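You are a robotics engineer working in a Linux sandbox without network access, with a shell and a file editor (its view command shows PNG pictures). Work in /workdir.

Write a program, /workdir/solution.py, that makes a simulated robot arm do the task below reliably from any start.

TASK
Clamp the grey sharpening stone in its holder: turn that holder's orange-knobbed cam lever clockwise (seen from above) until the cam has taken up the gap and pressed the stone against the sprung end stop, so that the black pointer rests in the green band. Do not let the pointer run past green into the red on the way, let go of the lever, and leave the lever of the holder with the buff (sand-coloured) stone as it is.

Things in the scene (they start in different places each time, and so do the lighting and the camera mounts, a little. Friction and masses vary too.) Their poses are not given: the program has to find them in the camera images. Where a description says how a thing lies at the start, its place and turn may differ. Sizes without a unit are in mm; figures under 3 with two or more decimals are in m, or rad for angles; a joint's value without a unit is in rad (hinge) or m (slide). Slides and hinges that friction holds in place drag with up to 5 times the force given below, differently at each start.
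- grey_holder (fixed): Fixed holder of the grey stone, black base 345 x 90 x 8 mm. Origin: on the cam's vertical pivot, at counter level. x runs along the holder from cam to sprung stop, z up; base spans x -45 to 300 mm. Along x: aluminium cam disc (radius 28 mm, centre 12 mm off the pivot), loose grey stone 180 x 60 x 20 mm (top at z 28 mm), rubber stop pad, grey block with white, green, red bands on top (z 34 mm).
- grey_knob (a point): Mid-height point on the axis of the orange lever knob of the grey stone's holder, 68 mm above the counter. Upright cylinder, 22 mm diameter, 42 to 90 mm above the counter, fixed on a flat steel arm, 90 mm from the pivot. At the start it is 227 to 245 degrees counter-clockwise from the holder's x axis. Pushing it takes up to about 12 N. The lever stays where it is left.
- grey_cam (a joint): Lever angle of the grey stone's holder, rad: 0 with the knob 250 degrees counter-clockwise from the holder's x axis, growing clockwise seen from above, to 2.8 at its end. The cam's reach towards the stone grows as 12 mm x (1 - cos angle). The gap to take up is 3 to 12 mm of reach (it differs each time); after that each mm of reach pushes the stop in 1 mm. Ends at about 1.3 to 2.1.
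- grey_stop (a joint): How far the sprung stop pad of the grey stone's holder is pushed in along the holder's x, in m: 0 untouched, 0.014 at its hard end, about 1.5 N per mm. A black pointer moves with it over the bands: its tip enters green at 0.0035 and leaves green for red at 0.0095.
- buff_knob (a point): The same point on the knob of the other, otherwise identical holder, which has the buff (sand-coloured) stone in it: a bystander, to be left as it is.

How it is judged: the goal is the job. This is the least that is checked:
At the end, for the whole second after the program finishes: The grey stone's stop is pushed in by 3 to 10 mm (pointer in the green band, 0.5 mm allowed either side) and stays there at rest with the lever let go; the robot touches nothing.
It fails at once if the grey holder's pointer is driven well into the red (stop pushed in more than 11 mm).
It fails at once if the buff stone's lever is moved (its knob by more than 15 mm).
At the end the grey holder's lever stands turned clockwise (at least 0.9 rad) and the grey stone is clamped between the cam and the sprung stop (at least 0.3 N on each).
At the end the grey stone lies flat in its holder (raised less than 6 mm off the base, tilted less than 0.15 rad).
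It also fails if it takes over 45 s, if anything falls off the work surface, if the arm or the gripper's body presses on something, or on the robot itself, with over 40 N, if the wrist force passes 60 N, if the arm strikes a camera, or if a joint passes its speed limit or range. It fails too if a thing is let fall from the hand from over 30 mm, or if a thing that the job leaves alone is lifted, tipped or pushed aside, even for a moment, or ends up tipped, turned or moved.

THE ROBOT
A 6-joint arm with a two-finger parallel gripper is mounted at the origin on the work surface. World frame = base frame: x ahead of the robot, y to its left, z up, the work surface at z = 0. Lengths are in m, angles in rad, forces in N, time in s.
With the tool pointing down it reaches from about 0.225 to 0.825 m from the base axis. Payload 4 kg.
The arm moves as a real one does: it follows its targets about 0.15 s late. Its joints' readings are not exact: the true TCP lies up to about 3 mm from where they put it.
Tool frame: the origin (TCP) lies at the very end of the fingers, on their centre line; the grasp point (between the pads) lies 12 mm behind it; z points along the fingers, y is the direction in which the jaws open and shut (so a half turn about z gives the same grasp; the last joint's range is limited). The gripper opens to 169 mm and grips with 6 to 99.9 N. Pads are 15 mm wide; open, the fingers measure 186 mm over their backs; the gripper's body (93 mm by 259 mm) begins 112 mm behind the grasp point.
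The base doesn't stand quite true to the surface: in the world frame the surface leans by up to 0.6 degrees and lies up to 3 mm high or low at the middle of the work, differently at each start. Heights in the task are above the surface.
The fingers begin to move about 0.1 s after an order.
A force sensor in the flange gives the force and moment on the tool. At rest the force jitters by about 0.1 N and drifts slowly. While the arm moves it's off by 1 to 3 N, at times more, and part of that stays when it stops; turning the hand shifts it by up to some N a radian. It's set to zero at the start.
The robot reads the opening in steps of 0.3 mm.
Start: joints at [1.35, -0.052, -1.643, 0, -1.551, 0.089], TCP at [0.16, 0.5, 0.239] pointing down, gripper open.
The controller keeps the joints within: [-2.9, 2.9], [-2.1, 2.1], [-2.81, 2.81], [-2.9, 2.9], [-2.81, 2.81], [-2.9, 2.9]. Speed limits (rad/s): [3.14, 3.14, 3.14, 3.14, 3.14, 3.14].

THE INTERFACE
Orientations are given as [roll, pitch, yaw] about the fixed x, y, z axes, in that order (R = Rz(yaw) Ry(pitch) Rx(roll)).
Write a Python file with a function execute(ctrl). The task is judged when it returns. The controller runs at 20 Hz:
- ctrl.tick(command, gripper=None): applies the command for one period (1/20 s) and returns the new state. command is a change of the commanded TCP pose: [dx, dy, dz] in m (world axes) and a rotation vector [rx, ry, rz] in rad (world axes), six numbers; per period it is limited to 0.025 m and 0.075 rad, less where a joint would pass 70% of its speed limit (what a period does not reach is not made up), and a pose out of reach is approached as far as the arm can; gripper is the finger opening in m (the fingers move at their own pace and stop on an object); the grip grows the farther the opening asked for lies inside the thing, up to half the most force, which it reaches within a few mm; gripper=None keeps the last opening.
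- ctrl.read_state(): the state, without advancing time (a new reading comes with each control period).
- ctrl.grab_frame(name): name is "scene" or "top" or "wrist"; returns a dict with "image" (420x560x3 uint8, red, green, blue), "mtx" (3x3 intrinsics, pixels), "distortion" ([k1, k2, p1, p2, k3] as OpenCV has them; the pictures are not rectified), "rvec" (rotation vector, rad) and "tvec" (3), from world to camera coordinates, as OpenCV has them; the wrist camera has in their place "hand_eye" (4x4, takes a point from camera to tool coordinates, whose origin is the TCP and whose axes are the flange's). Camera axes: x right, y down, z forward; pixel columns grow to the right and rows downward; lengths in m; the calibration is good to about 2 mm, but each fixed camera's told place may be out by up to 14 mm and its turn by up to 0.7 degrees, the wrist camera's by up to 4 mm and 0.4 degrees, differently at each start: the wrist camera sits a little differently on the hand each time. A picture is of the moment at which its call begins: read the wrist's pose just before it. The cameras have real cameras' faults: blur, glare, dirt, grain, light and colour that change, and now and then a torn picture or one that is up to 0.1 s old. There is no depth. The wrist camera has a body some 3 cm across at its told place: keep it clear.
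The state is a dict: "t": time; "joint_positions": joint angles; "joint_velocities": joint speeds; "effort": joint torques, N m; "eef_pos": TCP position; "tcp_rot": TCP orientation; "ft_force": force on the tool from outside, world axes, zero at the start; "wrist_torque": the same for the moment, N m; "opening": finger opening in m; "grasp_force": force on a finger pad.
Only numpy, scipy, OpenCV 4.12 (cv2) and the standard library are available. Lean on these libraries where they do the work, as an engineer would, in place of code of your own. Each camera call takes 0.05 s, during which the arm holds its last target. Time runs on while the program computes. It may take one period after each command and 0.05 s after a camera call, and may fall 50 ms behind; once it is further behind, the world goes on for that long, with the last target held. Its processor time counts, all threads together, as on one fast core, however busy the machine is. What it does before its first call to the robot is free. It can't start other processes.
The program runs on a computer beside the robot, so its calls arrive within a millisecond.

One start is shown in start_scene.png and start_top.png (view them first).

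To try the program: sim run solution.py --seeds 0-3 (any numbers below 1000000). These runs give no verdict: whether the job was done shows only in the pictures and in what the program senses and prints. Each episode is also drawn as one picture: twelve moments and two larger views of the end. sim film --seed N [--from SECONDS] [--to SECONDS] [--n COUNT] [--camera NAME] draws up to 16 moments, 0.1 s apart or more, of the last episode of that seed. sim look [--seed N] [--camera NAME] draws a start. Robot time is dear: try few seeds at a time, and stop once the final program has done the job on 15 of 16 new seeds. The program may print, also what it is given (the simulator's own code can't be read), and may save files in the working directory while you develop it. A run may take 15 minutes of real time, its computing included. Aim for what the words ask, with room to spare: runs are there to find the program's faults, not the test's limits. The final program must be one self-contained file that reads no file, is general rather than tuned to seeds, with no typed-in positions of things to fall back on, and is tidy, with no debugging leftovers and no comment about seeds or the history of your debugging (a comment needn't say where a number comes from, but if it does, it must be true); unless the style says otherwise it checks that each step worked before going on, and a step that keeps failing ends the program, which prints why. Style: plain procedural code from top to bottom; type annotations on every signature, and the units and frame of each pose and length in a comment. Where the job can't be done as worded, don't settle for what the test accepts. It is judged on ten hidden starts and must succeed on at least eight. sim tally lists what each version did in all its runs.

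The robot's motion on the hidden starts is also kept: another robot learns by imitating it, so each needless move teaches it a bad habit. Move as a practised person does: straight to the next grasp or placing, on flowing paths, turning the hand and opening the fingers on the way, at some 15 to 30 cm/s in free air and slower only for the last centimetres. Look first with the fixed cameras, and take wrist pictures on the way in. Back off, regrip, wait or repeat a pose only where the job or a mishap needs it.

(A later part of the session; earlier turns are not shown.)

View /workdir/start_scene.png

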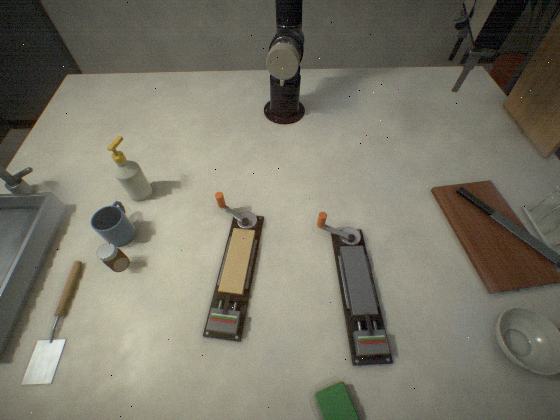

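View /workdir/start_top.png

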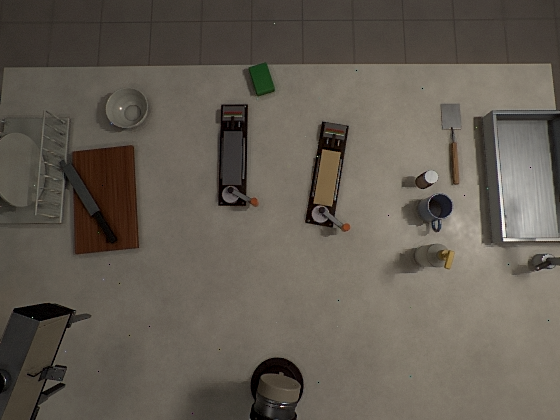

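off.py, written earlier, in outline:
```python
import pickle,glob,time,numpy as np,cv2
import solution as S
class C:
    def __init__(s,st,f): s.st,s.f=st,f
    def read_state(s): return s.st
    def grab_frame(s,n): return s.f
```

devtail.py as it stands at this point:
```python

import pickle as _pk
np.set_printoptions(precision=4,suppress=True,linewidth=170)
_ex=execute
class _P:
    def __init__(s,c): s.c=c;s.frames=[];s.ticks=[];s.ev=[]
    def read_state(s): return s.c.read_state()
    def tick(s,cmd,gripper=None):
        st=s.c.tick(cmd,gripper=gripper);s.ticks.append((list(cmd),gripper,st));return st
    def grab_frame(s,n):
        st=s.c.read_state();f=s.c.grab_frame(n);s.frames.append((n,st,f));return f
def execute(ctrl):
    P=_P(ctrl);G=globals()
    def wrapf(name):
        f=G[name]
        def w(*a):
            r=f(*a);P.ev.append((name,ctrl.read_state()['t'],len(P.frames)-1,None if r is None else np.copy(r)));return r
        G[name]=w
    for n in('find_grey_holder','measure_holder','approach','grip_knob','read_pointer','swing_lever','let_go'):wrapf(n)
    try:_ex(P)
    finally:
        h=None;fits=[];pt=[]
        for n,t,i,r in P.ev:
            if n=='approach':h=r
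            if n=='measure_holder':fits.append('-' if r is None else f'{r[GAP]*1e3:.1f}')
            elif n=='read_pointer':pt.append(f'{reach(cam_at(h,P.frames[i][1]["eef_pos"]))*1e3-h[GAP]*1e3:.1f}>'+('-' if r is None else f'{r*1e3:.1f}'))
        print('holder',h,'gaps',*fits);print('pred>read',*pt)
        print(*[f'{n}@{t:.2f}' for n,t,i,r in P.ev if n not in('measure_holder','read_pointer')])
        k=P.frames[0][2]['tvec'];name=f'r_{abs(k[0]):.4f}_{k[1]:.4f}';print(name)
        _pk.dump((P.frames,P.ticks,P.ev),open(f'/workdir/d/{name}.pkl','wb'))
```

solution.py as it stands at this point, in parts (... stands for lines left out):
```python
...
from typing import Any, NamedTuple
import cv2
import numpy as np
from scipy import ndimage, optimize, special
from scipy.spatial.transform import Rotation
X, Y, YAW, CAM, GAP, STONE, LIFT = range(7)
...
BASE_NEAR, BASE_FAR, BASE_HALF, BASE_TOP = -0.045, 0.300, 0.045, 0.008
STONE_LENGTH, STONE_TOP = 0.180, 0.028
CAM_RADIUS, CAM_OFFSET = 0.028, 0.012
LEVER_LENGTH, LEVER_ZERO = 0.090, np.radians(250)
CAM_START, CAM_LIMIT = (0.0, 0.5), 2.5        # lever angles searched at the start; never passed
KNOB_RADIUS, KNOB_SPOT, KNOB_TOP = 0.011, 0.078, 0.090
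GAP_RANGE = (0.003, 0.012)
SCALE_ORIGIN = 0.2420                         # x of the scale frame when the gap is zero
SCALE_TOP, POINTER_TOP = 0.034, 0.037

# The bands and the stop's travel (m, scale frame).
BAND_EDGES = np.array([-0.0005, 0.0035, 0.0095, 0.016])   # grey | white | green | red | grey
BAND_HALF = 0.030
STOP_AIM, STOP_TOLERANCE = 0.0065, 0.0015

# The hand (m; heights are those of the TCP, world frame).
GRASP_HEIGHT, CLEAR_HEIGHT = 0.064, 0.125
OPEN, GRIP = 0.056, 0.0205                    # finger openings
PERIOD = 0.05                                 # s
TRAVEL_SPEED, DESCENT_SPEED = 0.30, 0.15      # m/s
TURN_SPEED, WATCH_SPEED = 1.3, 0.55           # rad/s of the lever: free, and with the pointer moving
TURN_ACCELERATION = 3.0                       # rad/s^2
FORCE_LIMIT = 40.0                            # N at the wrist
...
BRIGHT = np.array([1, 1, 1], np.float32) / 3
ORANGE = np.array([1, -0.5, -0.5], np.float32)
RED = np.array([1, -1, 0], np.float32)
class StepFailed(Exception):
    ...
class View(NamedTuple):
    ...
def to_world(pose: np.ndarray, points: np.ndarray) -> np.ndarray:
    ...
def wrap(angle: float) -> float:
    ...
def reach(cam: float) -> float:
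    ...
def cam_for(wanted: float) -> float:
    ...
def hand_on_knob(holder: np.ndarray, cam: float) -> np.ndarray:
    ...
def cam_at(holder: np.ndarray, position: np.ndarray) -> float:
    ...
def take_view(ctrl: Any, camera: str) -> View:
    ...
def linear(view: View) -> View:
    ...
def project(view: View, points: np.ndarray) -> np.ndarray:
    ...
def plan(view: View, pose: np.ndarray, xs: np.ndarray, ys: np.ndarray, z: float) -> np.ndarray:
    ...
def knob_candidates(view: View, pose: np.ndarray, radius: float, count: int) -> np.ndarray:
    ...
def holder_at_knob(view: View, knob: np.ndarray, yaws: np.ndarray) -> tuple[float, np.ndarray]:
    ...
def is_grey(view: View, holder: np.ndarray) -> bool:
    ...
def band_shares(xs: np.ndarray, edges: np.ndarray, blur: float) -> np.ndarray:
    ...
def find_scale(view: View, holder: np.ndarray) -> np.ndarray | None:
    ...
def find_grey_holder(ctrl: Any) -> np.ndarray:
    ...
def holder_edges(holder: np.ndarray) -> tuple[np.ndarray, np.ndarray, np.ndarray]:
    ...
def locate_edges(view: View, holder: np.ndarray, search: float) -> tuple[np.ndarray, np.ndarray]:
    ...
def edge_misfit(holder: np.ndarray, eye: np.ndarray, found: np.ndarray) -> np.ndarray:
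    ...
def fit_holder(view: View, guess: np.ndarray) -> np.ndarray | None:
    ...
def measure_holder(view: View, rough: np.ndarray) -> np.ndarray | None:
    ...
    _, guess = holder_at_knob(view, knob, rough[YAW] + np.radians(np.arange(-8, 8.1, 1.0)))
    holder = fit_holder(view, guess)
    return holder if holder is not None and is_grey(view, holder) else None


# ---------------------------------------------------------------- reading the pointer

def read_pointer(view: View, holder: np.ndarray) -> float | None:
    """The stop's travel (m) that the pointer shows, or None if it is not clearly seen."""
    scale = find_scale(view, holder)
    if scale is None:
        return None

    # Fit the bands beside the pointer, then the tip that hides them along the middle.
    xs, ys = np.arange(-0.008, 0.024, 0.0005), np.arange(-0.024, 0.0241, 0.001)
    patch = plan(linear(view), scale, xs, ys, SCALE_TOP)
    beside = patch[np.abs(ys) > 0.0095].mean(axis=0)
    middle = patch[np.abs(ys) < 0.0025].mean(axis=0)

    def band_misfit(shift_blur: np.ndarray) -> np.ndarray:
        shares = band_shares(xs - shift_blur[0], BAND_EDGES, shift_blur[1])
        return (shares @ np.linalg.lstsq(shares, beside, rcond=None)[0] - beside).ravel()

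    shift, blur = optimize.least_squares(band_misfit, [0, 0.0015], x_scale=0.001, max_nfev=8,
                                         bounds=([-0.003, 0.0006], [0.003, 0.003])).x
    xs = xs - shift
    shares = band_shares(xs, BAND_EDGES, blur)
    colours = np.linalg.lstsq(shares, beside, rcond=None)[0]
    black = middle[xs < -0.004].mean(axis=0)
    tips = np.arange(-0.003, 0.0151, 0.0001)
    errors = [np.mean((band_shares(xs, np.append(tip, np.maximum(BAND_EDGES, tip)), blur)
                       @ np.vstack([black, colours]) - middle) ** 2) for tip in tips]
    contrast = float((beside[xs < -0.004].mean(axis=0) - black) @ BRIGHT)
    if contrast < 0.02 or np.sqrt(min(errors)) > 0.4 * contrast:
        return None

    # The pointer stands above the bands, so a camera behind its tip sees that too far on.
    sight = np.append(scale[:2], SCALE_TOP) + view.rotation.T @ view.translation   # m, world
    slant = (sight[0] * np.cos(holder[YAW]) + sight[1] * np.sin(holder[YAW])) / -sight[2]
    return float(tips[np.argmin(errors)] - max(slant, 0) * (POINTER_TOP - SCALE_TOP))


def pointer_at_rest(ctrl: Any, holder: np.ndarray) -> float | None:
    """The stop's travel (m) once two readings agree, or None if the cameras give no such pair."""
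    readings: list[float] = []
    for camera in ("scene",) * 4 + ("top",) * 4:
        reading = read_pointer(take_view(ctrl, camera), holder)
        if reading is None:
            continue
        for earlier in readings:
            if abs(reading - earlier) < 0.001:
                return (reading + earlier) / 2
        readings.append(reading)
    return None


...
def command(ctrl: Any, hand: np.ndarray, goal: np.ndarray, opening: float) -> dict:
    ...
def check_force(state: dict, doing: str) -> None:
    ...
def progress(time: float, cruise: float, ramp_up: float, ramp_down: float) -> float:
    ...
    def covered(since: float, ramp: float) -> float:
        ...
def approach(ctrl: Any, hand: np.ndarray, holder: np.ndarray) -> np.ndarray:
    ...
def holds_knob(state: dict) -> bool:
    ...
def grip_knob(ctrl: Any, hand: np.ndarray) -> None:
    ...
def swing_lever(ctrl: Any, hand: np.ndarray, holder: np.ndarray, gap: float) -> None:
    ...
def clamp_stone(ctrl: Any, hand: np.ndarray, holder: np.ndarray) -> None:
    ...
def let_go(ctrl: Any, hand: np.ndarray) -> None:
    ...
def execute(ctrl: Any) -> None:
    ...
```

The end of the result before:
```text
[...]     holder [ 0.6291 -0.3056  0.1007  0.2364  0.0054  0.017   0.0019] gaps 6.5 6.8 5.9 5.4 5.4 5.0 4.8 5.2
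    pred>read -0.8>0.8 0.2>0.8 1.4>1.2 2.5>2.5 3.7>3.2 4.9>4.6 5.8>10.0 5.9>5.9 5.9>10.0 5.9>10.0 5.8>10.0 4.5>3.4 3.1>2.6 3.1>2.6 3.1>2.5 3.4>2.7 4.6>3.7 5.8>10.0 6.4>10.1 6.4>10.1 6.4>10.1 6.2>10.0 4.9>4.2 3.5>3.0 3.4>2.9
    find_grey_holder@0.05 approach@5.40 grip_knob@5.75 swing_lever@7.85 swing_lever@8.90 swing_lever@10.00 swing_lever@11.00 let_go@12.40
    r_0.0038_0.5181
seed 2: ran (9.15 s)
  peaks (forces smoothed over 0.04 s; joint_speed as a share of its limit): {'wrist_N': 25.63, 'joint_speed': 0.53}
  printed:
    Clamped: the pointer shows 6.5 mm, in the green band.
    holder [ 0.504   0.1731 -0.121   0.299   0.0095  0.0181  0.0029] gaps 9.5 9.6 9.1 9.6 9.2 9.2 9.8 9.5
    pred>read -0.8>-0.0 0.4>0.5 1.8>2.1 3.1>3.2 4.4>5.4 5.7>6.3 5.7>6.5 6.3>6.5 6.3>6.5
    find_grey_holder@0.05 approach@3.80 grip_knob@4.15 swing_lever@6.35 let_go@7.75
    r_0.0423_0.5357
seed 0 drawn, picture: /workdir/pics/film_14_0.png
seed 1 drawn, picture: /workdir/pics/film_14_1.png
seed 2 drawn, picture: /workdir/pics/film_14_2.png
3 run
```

```bash
cd /workdir; cat > ptr.py <<'E'
import sys
from off import *
rows=[]
for p in sys.argv[1:]:
    fr,tk,ev=pickle.load(open(p,'rb'));h=[e[3] for e in ev if e[0]=='approach'][0]
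    idx=[e[2] for e in ev if e[0]=='read_pointer'][:10];row=[]
    for i in idx:
        v=V(*fr[i]);sc=S.find_scale(v,h)
        if sc is None: row.append(np.zeros((280,180,3),'u1'));continue
        im=S.plan(v,sc,np.arange(-80,100)*.00025,np.arange(140,-140,-1)*.00025,.034);im=np.ascontiguousarray((np.clip(im/np.percentile(im,99),0,1)*255).astype('u1')[...,::-1])
        r=S.read_pointer(v,h)
        if r is not None:
            cv2.putText(im,f'{r*1e3:.1f}',(2,16),0,.6,(0,255,255));c=int(80+r*4000);cv2.line(im,(c,100),(c,112),(255,0,0))
        row.append(im)
    row+=[row[0]*0]*(10-len(row));rows.append(np.hstack(row))
cv2.imwrite('m.png',np.vstack(rows))
E
python3 ptr.py d/r_0.0302* d/r_0.0038* d/r_0.0423*
cat > tk.py <<'E'
import sys
from off import *
fr,tk,ev=pickle.load(open(sys.argv[1],'rb'));h=[e[3] for e in ev if e[0]=='approach'][0];t0=[e[1] for e in ev if e[0]=='approach'][0]
hand=np.append(fr[0][1]['eef_pos'],fr[0][1]['tcp_rot'][2])
for j,(c,g,s) in enumerate(tk):
    hand+=np.array(c)[[0,1,2,5]]
    if s['t']<t0-1.6 or j%2:continue
    p=s['eef_pos'];r=p[:2]-h[:2];R=np.hypot(*r);r/=R;tn=np.array([r[1],-r[0]]);F=s['ft_force']
    print(f"{s['t']:.2f} cam {S.cam_at(h,hand):.3f} {S.cam_at(h,p):.3f} R {np.hypot(*(hand[:2]-h[:2]))*1e3:.1f} {R*1e3:.1f} z {hand[2]*1e3:.1f} {p[2]*1e3:.1f} Fr {F[:2]@r:.1f} Ft {F[:2]@tn:.1f} Fz {F[2]:.1f} Mz {s['wrist_torque'][2]:.2f} op {s['opening']*1e3:.1f} g {s['grasp_force']:.1f}")
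E
python3 tk.py d/r_0.0423*;  python3 tk.py d/r_0.0302*
```

View /workdir/m.png

View /workdir/pics/film_14_0.png

```text
2.25 cam 0.292 0.339 R 81.6 79.3 z 225.9 232.1 Fr 1.9 Ft -0.3 Fz -0.4 Mz -0.02 op 55.9 g 0.0
2.40 cam 0.287 0.267 R 85.9 81.6 z 209.7 223.3 Fr 1.6 Ft -0.2 Fz 0.1 Mz -0.02 op 55.9 g 0.0
2.55 cam 0.295 0.268 R 87.9 85.4 z 188.5 205.3 Fr 2.0 Ft 0.2 Fz -0.8 Mz -0.02 op 55.9 g 0.0
2.70 cam 0.298 0.278 R 88.9 87.4 z 166.0 183.9 Fr 1.8 Ft -0.3 Fz -1.1 Mz -0.01 op 55.9 g 0.0
2.85 cam 0.299 0.288 R 89.4 88.4 z 143.5 162.3 Fr 1.5 Ft 0.5 Fz -1.7 Mz -0.03 op 55.9 g 0.0
3.00 cam 0.300 0.291 R 89.7 88.1 z 121.1 139.7 Fr 1.5 Ft -0.7 Fz -0.7 Mz -0.02 op 55.9 g 0.0
3.15 cam 0.299 0.288 R 89.8 88.7 z 100.3 117.4 Fr -0.3 Ft -1.6 Fz -1.4 Mz -0.02 op 55.9 g 0.0
3.30 cam 0.299 0.285 R 89.9 89.2 z 83.5 97.4 Fr 1.7 Ft -0.7 Fz -0.9 Mz -0.02 op 55.9 g 0.0
3.40 cam 0.299 0.284 R 90.0 89.5 z 72.0 86.8 Fr 1.1 Ft -0.4 Fz 0.7 Mz -0.02 op 55.9 g 0.0
3.50 cam 0.299 0.282 R 90.0 89.7 z 67.4 76.4 Fr 1.6 Ft -0.5 Fz -0.2 Mz -0.02 op 55.9 g 0.0
3.60 cam 0.299 0.282 R 90.0 89.9 z 65.0 70.0 Fr 1.2 Ft -0.5 Fz 0.4 Mz -0.02 op 55.9 g 0.0
3.70 cam 0.299 0.281 R 90.0 89.9 z 64.1 66.6 Fr 1.4 Ft -0.4 Fz 0.2 Mz -0.02 op 55.9 g 0.0
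3.80 cam 0.299 0.280 R 90.0 89.8 z 64.0 65.0 Fr 1.2 Ft -0.1 Fz 0.7 Mz -0.02 op 55.9 g 0.0
3.90 cam 0.299 0.280 R 90.0 89.8 z 64.0 64.5 Fr 1.3 Ft -0.1 Fz 0.7 Mz -0.01 op 55.9 g 0.0
4.00 cam 0.299 0.280 R 90.0 89.7 z 64.0 64.4 Fr 1.2 Ft -0.1 Fz 0.8 Mz -0.02 op 40.3 g 0.0
4.10 cam 0.299 0.291 R 90.0 89.9 z 64.0 64.3 Fr -0.8 Ft 3.9 Fz 1.9 Mz -0.03 op 23.6 g 1.3
4.20 cam 0.307 0.300 R 90.0 89.8 z 64.0 64.2 Fr -0.2 Ft 3.7 Fz 4.1 Mz -0.06 op 21.4 g 37.7
4.30 cam 0.344 0.300 R 90.0 89.9 z 64.0 64.2 Fr 0.7 Ft 0.6 Fz 6.1 Mz 0.08 op 21.4 g 39.3
4.40 cam 0.412 0.306 R 90.0 89.9 z 64.0 64.2 Fr 1.0 Ft -1.6 Fz 5.9 Mz 0.80 op 21.4 g 39.4
4.50 cam 0.509 0.366 R 90.0 89.9 z 64.0 64.2 Fr 1.6 Ft -0.2 Fz 6.5 Mz 0.75 op 21.4 g 39.5
4.60 cam 0.634 0.451 R 90.0 90.0 z 64.0 64.3 Fr 4.5 Ft -1.0 Fz 8.5 Mz 0.85 op 21.4 g 39.5
4.70 cam 0.764 0.562 R 90.0 90.1 z 64.0 64.3 Fr 6.3 Ft -2.4 Fz 9.5 Mz 0.77 op 21.4 g 39.6
4.80 cam 0.894 0.685 R 90.0 90.2 z 64.0 64.3 Fr 7.5 Ft -1.9 Fz 10.2 Mz 0.75 op 21.4 g 39.7
4.90 cam 1.024 0.807 R 90.0 90.3 z 64.0 64.4 Fr 8.6 Ft -3.4 Fz 11.0 Mz 0.66 op 21.4 g 39.9
5.00 cam 1.148 0.937 R 90.0 90.6 z 64.0 64.4 Fr 7.8 Ft -2.8 Fz 10.4 Mz 0.58 op 21.4 g 40.2
5.10 cam 1.242 1.055 R 90.0 90.9 z 64.0 64.4 Fr 7.8 Ft -5.4 Fz 14.0 Mz 0.57 op 21.4 g 40.4
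5.20 cam 1.304 1.156 R 90.0 91.2 z 64.0 64.5 Fr 9.9 Ft -3.4 Fz 14.8 Mz 0.62 op 21.4 g 40.5
5.30 cam 1.359 1.232 R 90.0 91.4 z 64.0 64.4 Fr 10.6 Ft -4.7 Fz 15.6 Mz 0.48 op 21.4 g 40.6
5.40 cam 1.414 1.291 R 90.0 91.6 z 64.0 64.5 Fr 11.7 Ft -4.1 Fz 17.0 Mz 0.55 op 21.4 g 40.7
5.55 cam 1.497 1.367 R 90.0 91.8 z 64.0 64.5 Fr 12.7 Ft -6.9 Fz 17.4 Mz 0.45 op 21.4 g 40.9
5.70 cam 1.579 1.449 R 90.0 92.1 z 64.0 64.6 Fr 13.2 Ft -6.6 Fz 18.6 Mz 0.47 op 21.4 g 40.9
5.80 cam 1.634 1.505 R 90.0 92.2 z 64.0 64.6 Fr 14.6 Ft -6.9 Fz 18.7 Mz 0.48 op 21.4 g 41.0
5.95 cam 1.717 1.585 R 90.0 92.5 z 64.0 64.7 Fr 15.8 Ft -8.0 Fz 18.7 Mz 0.47 op 21.4 g 41.0
6.10 cam 1.799 1.670 R 90.0 92.8 z 64.0 64.7 Fr 16.7 Ft -8.7 Fz 19.1 Mz 0.39 op 21.4 g 41.0
6.20 cam 1.849 1.726 R 90.0 93.0 z 64.0 64.7 Fr 16.8 Ft -8.7 Fz 19.3 Mz 0.39 op 21.4 g 41.1
6.35 cam 1.887 1.797 R 90.0 93.2 z 64.0 64.8 Fr 18.0 Ft -9.8 Fz 19.7 Mz 0.35 op 21.4 g 41.1
6.45 cam 1.887 1.829 R 90.0 93.3 z 64.0 64.8 Fr 17.6 Ft -10.5 Fz 20.1 Mz 0.29 op 21.4 g 41.0
6.65 cam 1.887 1.842 R 90.0 93.3 z 64.0 64.8 Fr 17.4 Ft -11.0 Fz 19.1 Mz 0.31 op 21.4 g 41.0
6.75 cam 1.887 1.862 R 90.0 90.7 z 64.0 64.1 Fr 2.1 Ft -2.7 Fz -0.3 Mz -0.02 op 26.9 g 0.0
6.85 cam 1.887 1.875 R 90.0 87.6 z 64.1 63.4 Fr 2.9 Ft -3.4 Fz 0.4 Mz -0.03 op 48.2 g 0.0
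6.95 cam 1.887 1.879 R 90.0 87.8 z 66.6 63.1 Fr 2.6 Ft -2.8 Fz 0.2 Mz -0.04 op 55.1 g 0.0
7.05 cam 1.887 1.877 R 90.0 88.3 z 74.2 64.0 Fr 2.7 Ft -3.2 Fz -0.8 Mz -0.04 op 55.9 g 0.0
7.15 cam 1.887 1.875 R 90.0 88.6 z 87.0 69.8 Fr 2.3 Ft -2.7 Fz -0.7 Mz -0.04 op 55.9 g 0.0
7.25 cam 1.887 1.881 R 90.0 88.7 z 102.0 81.3 Fr 2.7 Ft -3.9 Fz -0.5 Mz -0.03 op 55.9 g 0.0
7.35 cam 1.887 1.890 R 90.0 88.7 z 114.8 95.9 Fr 3.4 Ft -3.3 Fz -0.3 Mz -0.04 op 55.9 g 0.0
7.45 cam 1.887 1.896 R 90.0 88.6 z 122.4 109.6 Fr 2.2 Ft -3.5 Fz 0.2 Mz -0.03 op 55.9 g 0.0
7.55 cam 1.887 1.897 R 90.0 88.7 z 124.9 119.2 Fr 2.4 Ft -3.5 Fz 0.9 Mz -0.03 op 55.9 g 0.0
7.65 cam 1.887 1.894 R 90.0 88.7 z 125.0 123.6 Fr 2.4 Ft -3.7 Fz 0.2 Mz -0.04 op 55.9 g 0.0
7.75 cam 1.887 1.890 R 90.0 88.8 z 125.0 124.7 Fr 2.4 Ft -3.4 Fz -0.8 Mz -0.03 op 55.9 g 0.0
2.35 cam 0.119 0.140 R 84.4 78.7 z 216.4 231.3 Fr -0.1 Ft -1.8 Fz -0.9 Mz -0.01 op 55.9 g 0.0
2.50 cam 0.140 0.100 R 87.1 82.7 z 197.0 220.4 Fr -0.0 Ft -1.8 Fz 0.6 Mz -0.01 op 55.9 g 0.0
2.65 cam 0.152 0.123 R 88.4 86.1 z 174.6 201.0 Fr -0.2 Ft -1.6 Fz 0.7 Mz 0.00 op 55.9 g 0.0
2.80 cam 0.157 0.141 R 89.2 87.6 z 152.1 180.0 Fr -0.2 Ft -1.6 Fz 0.1 Mz -0.00 op 55.9 g 0.0
2.95 cam 0.158 0.158 R 89.5 87.8 z 129.6 158.3 Fr -0.4 Ft -1.3 Fz 1.4 Mz -0.01 op 55.9 g 0.0
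3.10 cam 0.157 0.148 R 89.7 87.7 z 107.9 135.4 Fr -1.2 Ft -1.0 Fz 0.9 Mz -0.00 op 55.9 g 0.0
3.25 cam 0.157 0.149 R 89.8 88.8 z 89.3 113.3 Fr -0.0 Ft -1.1 Fz 0.8 Mz -0.00 op 55.9 g 0.0
3.40 cam 0.155 0.143 R 89.9 89.0 z 75.7 94.0 Fr 0.2 Ft -0.4 Fz 0.4 Mz -0.02 op 55.9 g 0.0
3.50 cam 0.155 0.140 R 90.0 89.1 z 69.8 82.9 Fr -0.9 Ft -1.0 Fz -0.9 Mz -0.01 op 55.9 g 0.0
3.60 cam 0.155 0.142 R 90.0 89.6 z 66.2 74.2 Fr -0.0 Ft -0.6 Fz -1.3 Mz -0.01 op 55.9 g 0.0
3.70 cam 0.154 0.142 R 90.0 89.6 z 64.4 69.3 Fr -0.3 Ft -0.9 Fz -0.4 Mz 0.00 op 55.9 g 0.0
3.80 cam 0.154 0.140 R 90.0 89.6 z 64.0 66.9 Fr -0.1 Ft -1.1 Fz -0.2 Mz -0.00 op 55.9 g 0.0
3.90 cam 0.154 0.140 R 90.0 89.6 z 64.0 65.8 Fr 0.1 Ft -1.1 Fz -0.2 Mz -0.01 op 55.9 g 0.0
4.00 cam 0.154 0.140 R 90.0 89.5 z 64.0 65.6 Fr -0.2 Ft -0.6 Fz 0.0 Mz -0.00 op 50.4 g 0.0
4.10 cam 0.154 0.140 R 90.0 89.5 z 64.0 65.5 Fr -0.1 Ft -0.8 Fz 0.1 Mz -0.01 op 29.0 g 0.0
4.20 cam 0.162 0.150 R 90.0 90.2 z 64.0 65.4 Fr -1.7 Ft -0.2 Fz 0.8 Mz -0.01 op 21.6 g 16.4
4.30 cam 0.199 0.151 R 90.0 90.2 z 64.0 65.3 Fr -0.2 Ft -1.6 Fz 5.8 Mz 0.26 op 21.4 g 39.2
4.40 cam 0.267 0.161 R 90.0 90.2 z 64.0 65.3 Fr -0.5 Ft -1.2 Fz 6.2 Mz 0.94 op 21.4 g 39.3
4.50 cam 0.364 0.224 R 90.0 90.2 z 64.0 65.3 Fr 0.5 Ft -3.6 Fz 6.1 Mz 0.76 op 21.4 g 39.4
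4.60 cam 0.489 0.310 R 90.0 90.1 z 64.0 65.4 Fr -0.2 Ft -3.6 Fz 6.7 Mz 0.84 op 21.4 g 39.4
4.70 cam 0.619 0.420 R 90.0 90.1 z 64.0 65.3 Fr 0.6 Ft -4.5 Fz 7.2 Mz 0.82 op 21.4 g 39.4
4.80 cam 0.749 0.540 R 90.0 89.9 z 64.0 65.4 Fr -0.2 Ft -5.0 Fz 6.1 Mz 0.63 op 21.4 g 39.6
4.90 cam 0.879 0.659 R 90.0 89.8 z 64.0 65.4 Fr 0.1 Ft -8.5 Fz 8.0 Mz 0.76 op 21.4 g 39.6
5.00 cam 1.001 0.775 R 90.0 89.7 z 64.0 65.5 Fr 1.7 Ft -9.9 Fz 7.5 Mz 0.57 op 21.4 g 40.0
5.10 cam 1.091 0.894 R 90.0 89.8 z 64.0 65.5 Fr 2.8 Ft -10.0 Fz 11.3 Mz 0.50 op 21.4 g 40.1
5.20 cam 1.151 0.996 R 90.0 90.0 z 64.0 65.5 Fr -3.0 Ft -11.7 Fz 10.1 Mz 0.51 op 21.4 g 40.0
5.30 cam 1.206 1.073 R 90.0 90.2 z 64.0 65.6 Fr -4.0 Ft -11.8 Fz 10.7 Mz 0.50 op 21.4 g 40.0
5.40 cam 1.261 1.135 R 90.0 90.3 z 64.0 65.5 Fr -0.6 Ft -11.9 Fz 12.8 Mz 0.48 op 21.4 g 40.0
5.55 cam 1.343 1.211 R 90.0 90.5 z 64.0 65.6 Fr -0.2 Ft -12.0 Fz 15.3 Mz 0.56 op 21.4 g 40.0
5.70 cam 1.426 1.302 R 90.0 90.8 z 64.0 65.6 Fr -1.6 Ft -14.8 Fz 14.6 Mz 0.28 op 21.4 g 40.3
5.80 cam 1.481 1.351 R 90.0 90.8 z 64.0 65.6 Fr -0.4 Ft -14.5 Fz 15.7 Mz 0.39 op 21.4 g 40.5
5.95 cam 1.563 1.431 R 90.0 91.1 z 64.0 65.6 Fr -1.0 Ft -15.9 Fz 16.9 Mz 0.38 op 21.4 g 40.6
6.10 cam 1.646 1.519 R 90.0 91.3 z 64.0 65.7 Fr -0.9 Ft -15.6 Fz 16.8 Mz 0.22 op 21.4 g 40.7
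6.20 cam 1.697 1.576 R 90.0 91.5 z 64.0 65.7 Fr -1.0 Ft -16.5 Fz 17.7 Mz 0.23 op 21.4 g 40.8
6.35 cam 1.750 1.650 R 90.0 91.8 z 64.0 65.7 Fr -1.1 Ft -16.9 Fz 18.3 Mz 0.20 op 21.4 g 40.8
6.50 cam 1.755 1.703 R 90.0 91.9 z 64.0 65.7 Fr -1.2 Ft -17.3 Fz 18.1 Mz 0.14 op 21.4 g 40.8
6.60 cam 1.755 1.712 R 90.0 91.9 z 64.0 65.7 Fr -1.7 Ft -17.3 Fz 17.9 Mz 0.15 op 21.4 g 40.8
6.80 cam 1.755 1.716 R 90.0 91.9 z 64.0 65.8 Fr -1.6 Ft -16.8 Fz 17.8 Mz 0.15 op 21.4 g 40.8
6.90 cam 1.755 1.748 R 90.0 89.1 z 64.0 64.4 Fr -12.8 Ft -7.8 Fz 1.0 Mz -0.13 op 37.0 g 0.0
7.00 cam 1.755 1.744 R 90.0 88.9 z 64.8 63.8 Fr -12.2 Ft -7.7 Fz -0.2 Mz -0.13 op 53.2 g 0.0
7.10 cam 1.755 1.750 R 90.0 88.6 z 69.7 64.4 Fr -11.9 Ft -8.2 Fz -0.1 Mz -0.13 op 55.6 g 0.0
7.20 cam 1.755 1.751 R 90.0 88.8 z 80.1 67.4 Fr -12.1 Ft -7.9 Fz -1.5 Mz -0.14 op 55.9 g 0.0
7.30 cam 1.755 1.752 R 90.0 89.0 z 94.5 76.0 Fr -12.7 Ft -8.8 Fz -1.7 Mz -0.13 op 55.9 g 0.0
7.40 cam 1.755 1.759 R 90.0 88.9 z 108.9 89.5 Fr -12.4 Ft -8.2 Fz 0.1 Mz -0.14 op 55.9 g 0.0
7.50 cam 1.755 1.767 R 90.0 89.1 z 119.3 104.2 Fr -12.5 Ft -7.7 Fz 0.6 Mz -0.13 op 55.9 g 0.0
7.60 cam 1.755 1.771 R 90.0 89.1 z 124.2 116.2 Fr -12.9 Ft -7.8 Fz 0.2 Mz -0.14 op 55.9 g 0.0
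7.70 cam 1.755 1.770 R 90.0 89.2 z 125.0 123.1 Fr -12.6 Ft -7.8 Fz 0.2 Mz -0.15 op 55.9 g 0.0
7.80 cam 1.755 1.767 R 90.0 89.4 z 125.0 125.5 Fr -12.6 Ft -7.4 Fz -0.2 Mz -0.13 op 55.9 g 0.0
```

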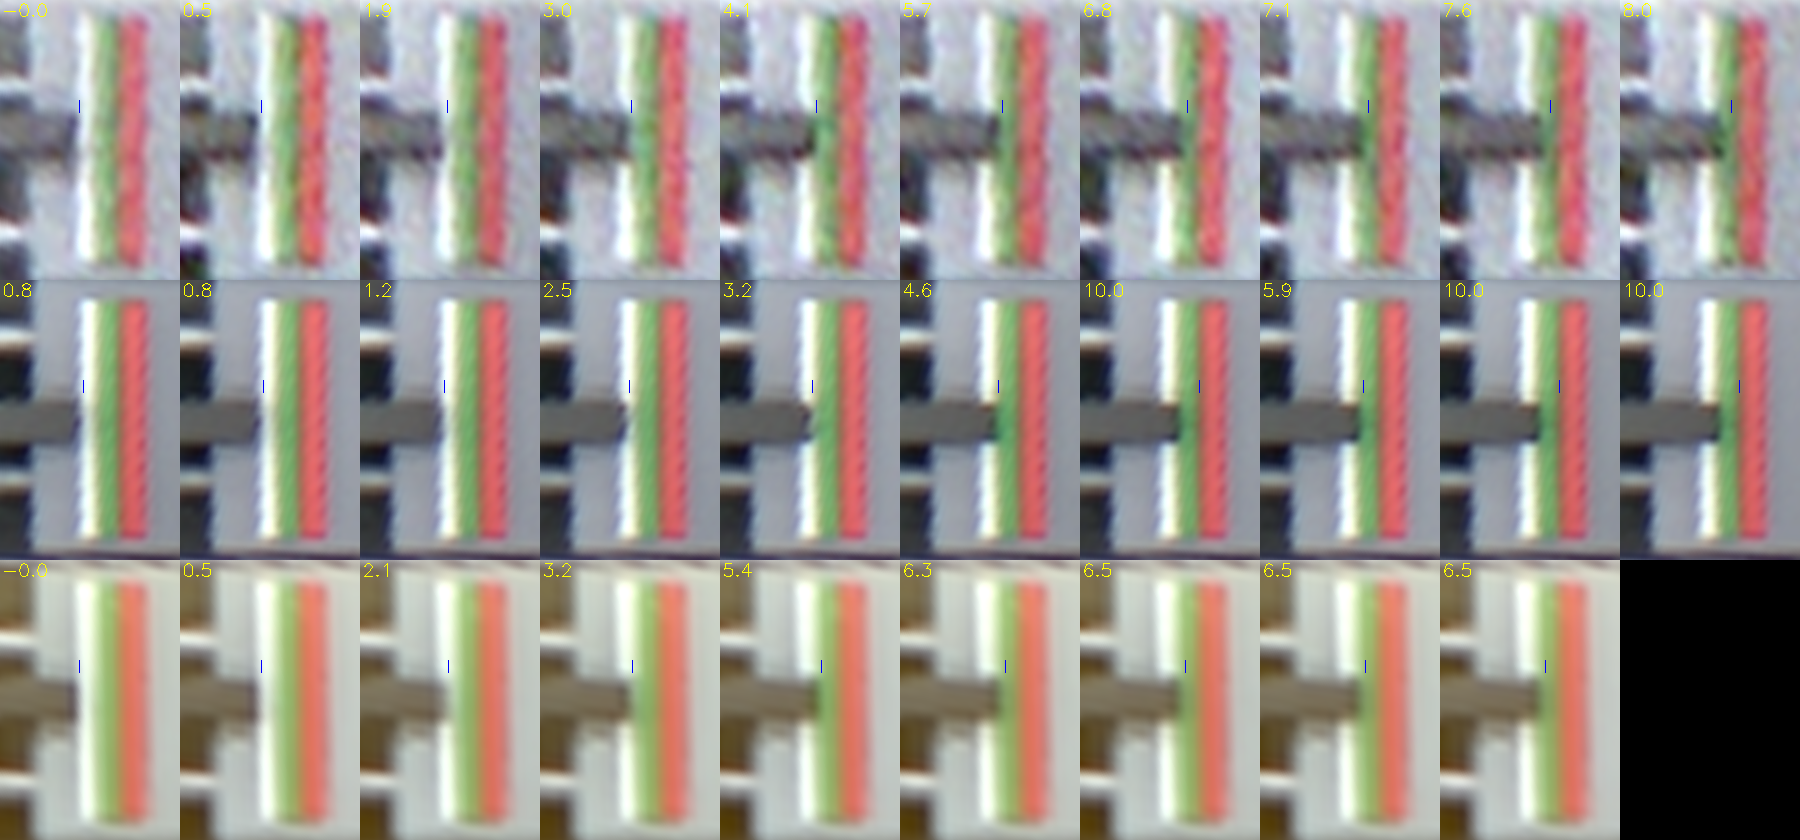

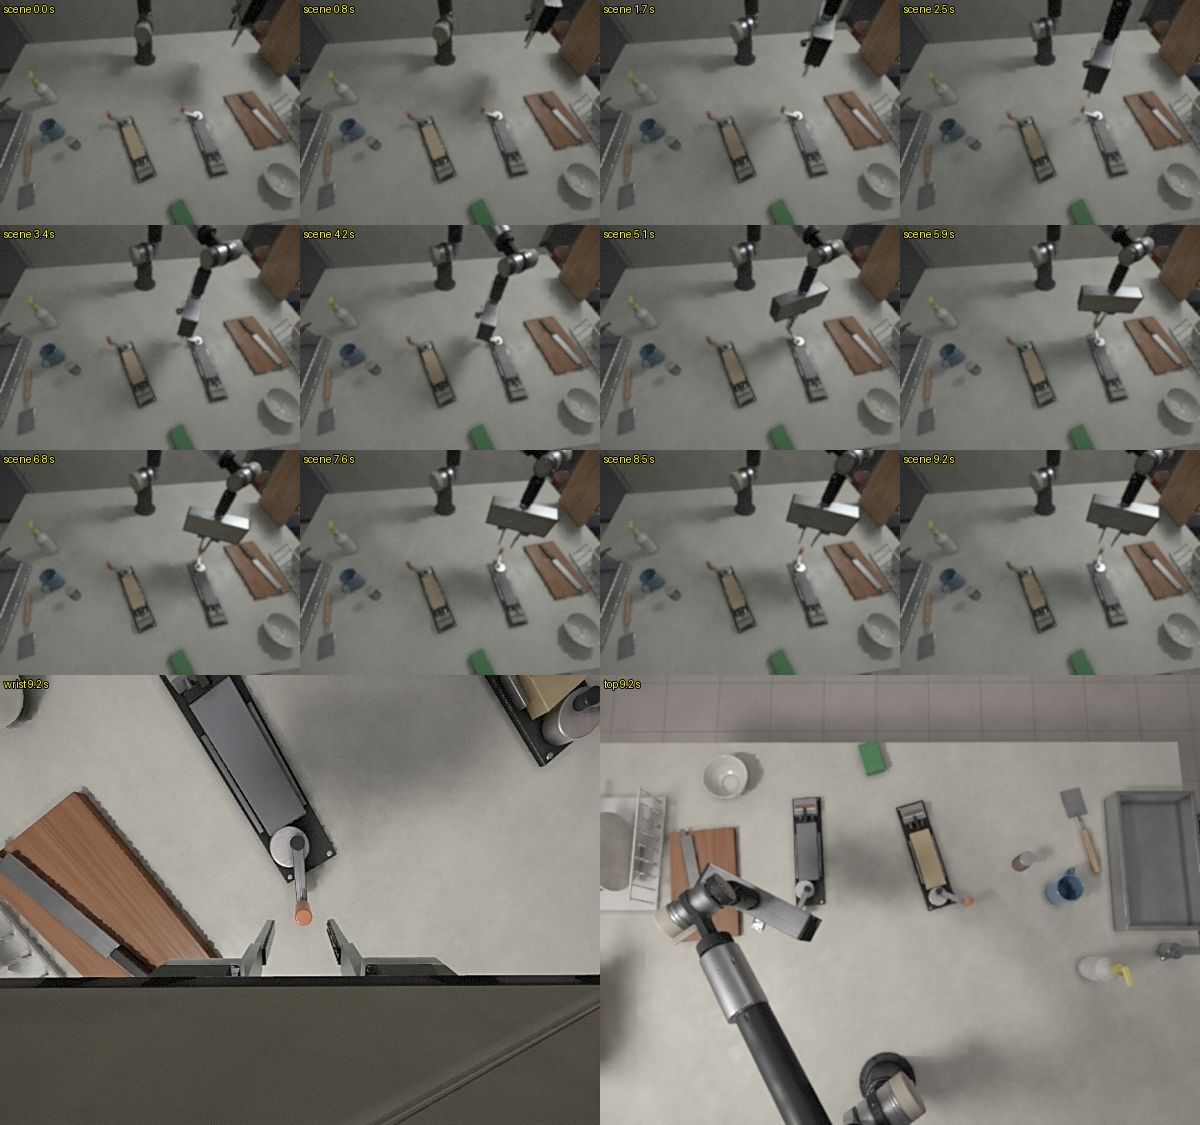

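```bash
cd /workdir; python3 - <<'E'
s=open('solution.py').read()
def rep(a,b):
    global s
    assert s.count(a)==1,a
    s=s.replace(a,b)
a=s.index('    black = middle[');b=s.index('    # The pointer stands above')
s=s[:a]+'''    black = middle[xs < -0.004].mean(axis=0)
    contrast = float((beside[xs < -0.004].mean(axis=0) - black) @ BRIGHT)

    def hidden_to(tip: float, colour: np.ndarray) -> np.ndarray:
        """The colours along xs if the bands are covered with colour up to tip (m, scale frame)."""
        edges = np.append(tip, np.maximum(BAND_EDGES, tip))
        return band_shares(xs, edges, blur) @ np.vstack([colour, colours])

    tips = np.arange(-0.003, 0.0151, 0.0002)
    errors = []
    for tip in tips:
        misfit = hidden_to(tip, black) - middle
        # Allow for the pointer's shadow, which dims the bands just past the tip but keeps their hue.
        shadow = hidden_to(tip, 0 * black) * np.exp(-np.maximum(xs - tip, 0) / 0.006)[:, None]
        depth = np.clip(np.sum(shadow * misfit) / np.sum(shadow ** 2), 0, SHADOW)
        errors.append(np.mean((misfit - depth * shadow) ** 2))
    if contrast < 0.02 or np.sqrt(min(errors)) > 0.4 * contrast:
        return None

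'''+s[b:]
rep('BAND_HALF = 0.030','BAND_HALF = 0.030\nSHADOW=0.5')
open('solution.py','w').write(s)
E
cat > off3.py <<'E'
from off import *
import sys
lin=S.linear
for gam in(2,1):
 for sh in (0,.3,.6):
  S.SHADOW=sh;S.linear=lambda v:v._replace(image=v.image**gam);print('gam',gam,'sh',sh)
  for p in sorted(glob.glob('d/r_*')):
    fr,tk,ev=pickle.load(open(p,'rb'));h=[e[3] for e in ev if e[0]=='approach'][0]
    o=[]
    for i in [e[2] for e in ev if e[0]=='read_pointer'][:11]:
        r=S.read_pointer(V(*fr[i]),h);o.append(f'{(S.reach(S.cam_at(h,fr[i][1]["eef_pos"]))-h[4])*1e3:.1f}>'+('-' if r is None else f'{r*1e3:.1f}'))
    print('  ',*o)
E
python3 off3.py; python3 - <<'E'
import sys;sys.path.insert(0,'/workdir')
from off import *
fr,tk,ev=pickle.load(open(glob.glob('/workdir/d/r_0.0038*')[0],'rb'));h=[e[3] for e in ev if e[0]=='approach'][0]
i=[e[2] for e in ev if e[0]=='read_pointer'][9];v=V(*fr[i]);sc=S.find_scale(v,h)
xs,ys=np.arange(-.008,.024,.001),np.arange(-.024,.0241,.001);p=S.plan(v,sc,xs,ys,.034)
print(np.c_[xs*1e3,p[abs(ys)>.0095].mean(0),p[abs(ys)<.0025].mean(0)].round(2))
E
```

```text
gam 2 sh 0
   -0.8>0.8 0.2>0.8 1.4>1.2 2.5>2.4 3.7>3.2 4.9>4.6 5.8>10.0 5.9>6.0 5.9>10.0 5.9>10.0 5.8>10.0
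   -0.7>0.0 0.5>0.6 1.7>2.0 3.1>3.0 4.4>4.2 5.6>5.6 6.0>6.8 6.1>7.0 6.7>7.6 6.6>8.0
   -0.8>0.0 0.4>0.4 1.8>2.2 3.1>3.2 4.4>5.4 5.7>6.2 5.7>6.4 6.3>6.4 6.3>6.4
gam 2 sh 0.3
   -0.8>0.0 0.2>0.0 1.4>0.4 2.5>1.8 3.7>2.8 4.9>3.8 5.8>5.0 5.9>5.0 5.9>5.0 5.9>5.0 5.8>5.0
   -0.7>-1.2 0.5>-0.4 1.7>1.2 3.1>2.8 4.4>4.2 5.6>4.6 6.0>6.4 6.1>5.4 6.7>6.0 6.6>5.0
   -0.8>-0.6 0.4>-0.4 1.8>1.8 3.1>3.0 4.4>4.6 5.7>5.2 5.7>5.4 6.3>5.4 6.3>5.4
gam 2 sh 0.6
   -0.8>-1.6 0.2>-1.6 1.4>-0.2 2.5>1.2 3.7>2.8 4.9>3.6 5.8>3.6 5.9>3.6 5.9>3.6 5.9>3.6 5.8>3.6
   -0.7>-1.2 0.5>-2.0 1.7>1.2 3.1>2.8 4.4>4.2 5.6>4.6 6.0>6.4 6.1>3.6 6.7>6.0 6.6>3.6
   -0.8>-0.6 0.4>-0.8 1.8>1.8 3.1>3.0 4.4>4.6 5.7>5.2 5.7>5.4 6.3>5.4 6.3>5.4
gam 1 sh 0
   -0.8>0.4 0.2>0.4 1.4>0.8 2.5>2.0 3.7>3.0 4.9>4.6 5.8>6.0 5.9>5.8 5.9>6.0 5.9>6.0 5.8>5.8
   -0.7>-0.4 0.5>0.0 1.7>1.4 3.1>2.8 4.4>4.2 5.6>5.4 6.0>6.2 6.1>6.8 6.7>7.0 6.6>7.6
   -0.8>-0.2 0.4>0.0 1.8>1.6 3.1>3.0 4.4>5.2 5.7>6.0 5.7>6.2 6.3>6.2 6.3>6.2
gam 1 sh 0.3
   -0.8>-1.2 0.2>-1.2 1.4>-0.2 2.5>1.2 3.7>2.6 4.9>3.6 5.8>3.6 5.9>3.6 5.9>3.6 5.9>3.6 5.8>3.6
   -0.7>-1.0 0.5>-1.2 1.7>1.2 3.1>2.8 4.4>4.2 5.6>4.8 6.0>6.0 6.1>3.6 6.7>5.6 6.6>3.6
   -0.8>-0.6 0.4>-0.4 1.8>1.2 3.1>2.8 4.4>4.6 5.7>5.0 5.7>5.2 6.3>5.2 6.3>5.2
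gam 1 sh 0.6
   -0.8>-2.6 0.2>-2.2 1.4>-0.2 2.5>1.2 3.7>2.6 4.9>3.6 5.8>3.6 5.9>3.6 5.9>3.6 5.9>3.6 5.8>3.6
   -0.7>-1.0 0.5>-1.2 1.7>1.2 3.1>2.8 4.4>4.2 5.6>4.8 6.0>6.0 6.1>3.6 6.7>5.6 6.6>3.6
   -0.8>-0.6 0.4>-0.4 1.8>1.2 3.1>2.8 4.4>4.6 5.7>5.0 5.7>5.2 6.3>5.2 6.3>5.2
[[-8.    0.46  0.47  0.5   0.28  0.28  0.28]
 [-7.    0.46  0.47  0.5   0.28  0.27  0.27]
 [-6.    0.46  0.47  0.5   0.27  0.27  0.27]
 [-5.    0.46  0.47  0.49  0.27  0.27  0.27]
 [-4.    0.45  0.46  0.49  0.27  0.27  0.27]
 [-3.    0.44  0.45  0.49  0.27  0.27  0.27]
 [-2.    0.43  0.44  0.5   0.27  0.27  0.27]
 [-1.    0.45  0.47  0.54  0.27  0.27  0.26]
 [ 0.    0.54  0.57  0.63  0.27  0.26  0.26]
 [ 1.    0.66  0.71  0.72  0.27  0.26  0.25]
 [ 2.    0.73  0.76  0.72  0.26  0.26  0.24]
 [ 3.    0.69  0.71  0.62  0.24  0.25  0.22]
 [ 4.    0.58  0.61  0.49  0.22  0.26  0.21]
 [ 5.    0.47  0.54  0.39  0.23  0.32  0.24]
 [ 6.    0.39  0.52  0.34  0.26  0.4   0.27]
 [ 7.    0.36  0.51  0.33  0.28  0.43  0.28]
 [ 8.    0.36  0.48  0.31  0.29  0.41  0.26]
 [ 9.    0.39  0.41  0.28  0.33  0.35  0.24]
 [10.    0.45  0.33  0.26  0.41  0.3   0.24]
 [11.    0.54  0.3   0.27  0.51  0.28  0.26]
 [12.    0.61  0.3   0.29  0.58  0.29  0.28]
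 [13.    0.64  0.3   0.3   0.61  0.29  0.3 ]
 [14.    0.63  0.29  0.31  0.6   0.29  0.3 ]
 [15.    0.58  0.28  0.31  0.56  0.28  0.31]
 [16.    0.53  0.31  0.35  0.52  0.31  0.35]
 [17.    0.5   0.37  0.41  0.48  0.37  0.41]
 [18.    0.46  0.41  0.44  0.45  0.4   0.44]
 [19.    0.43  0.42  0.45  0.42  0.42  0.45]
 [20.    0.42  0.43  0.46  0.42  0.43  0.46]
 [21.    0.43  0.44  0.47  0.42  0.44  0.47]
 [22.    0.43  0.44  0.47  0.43  0.44  0.47]
 [23.    0.43  0.44  0.47  0.43  0.44  0.47]]
```

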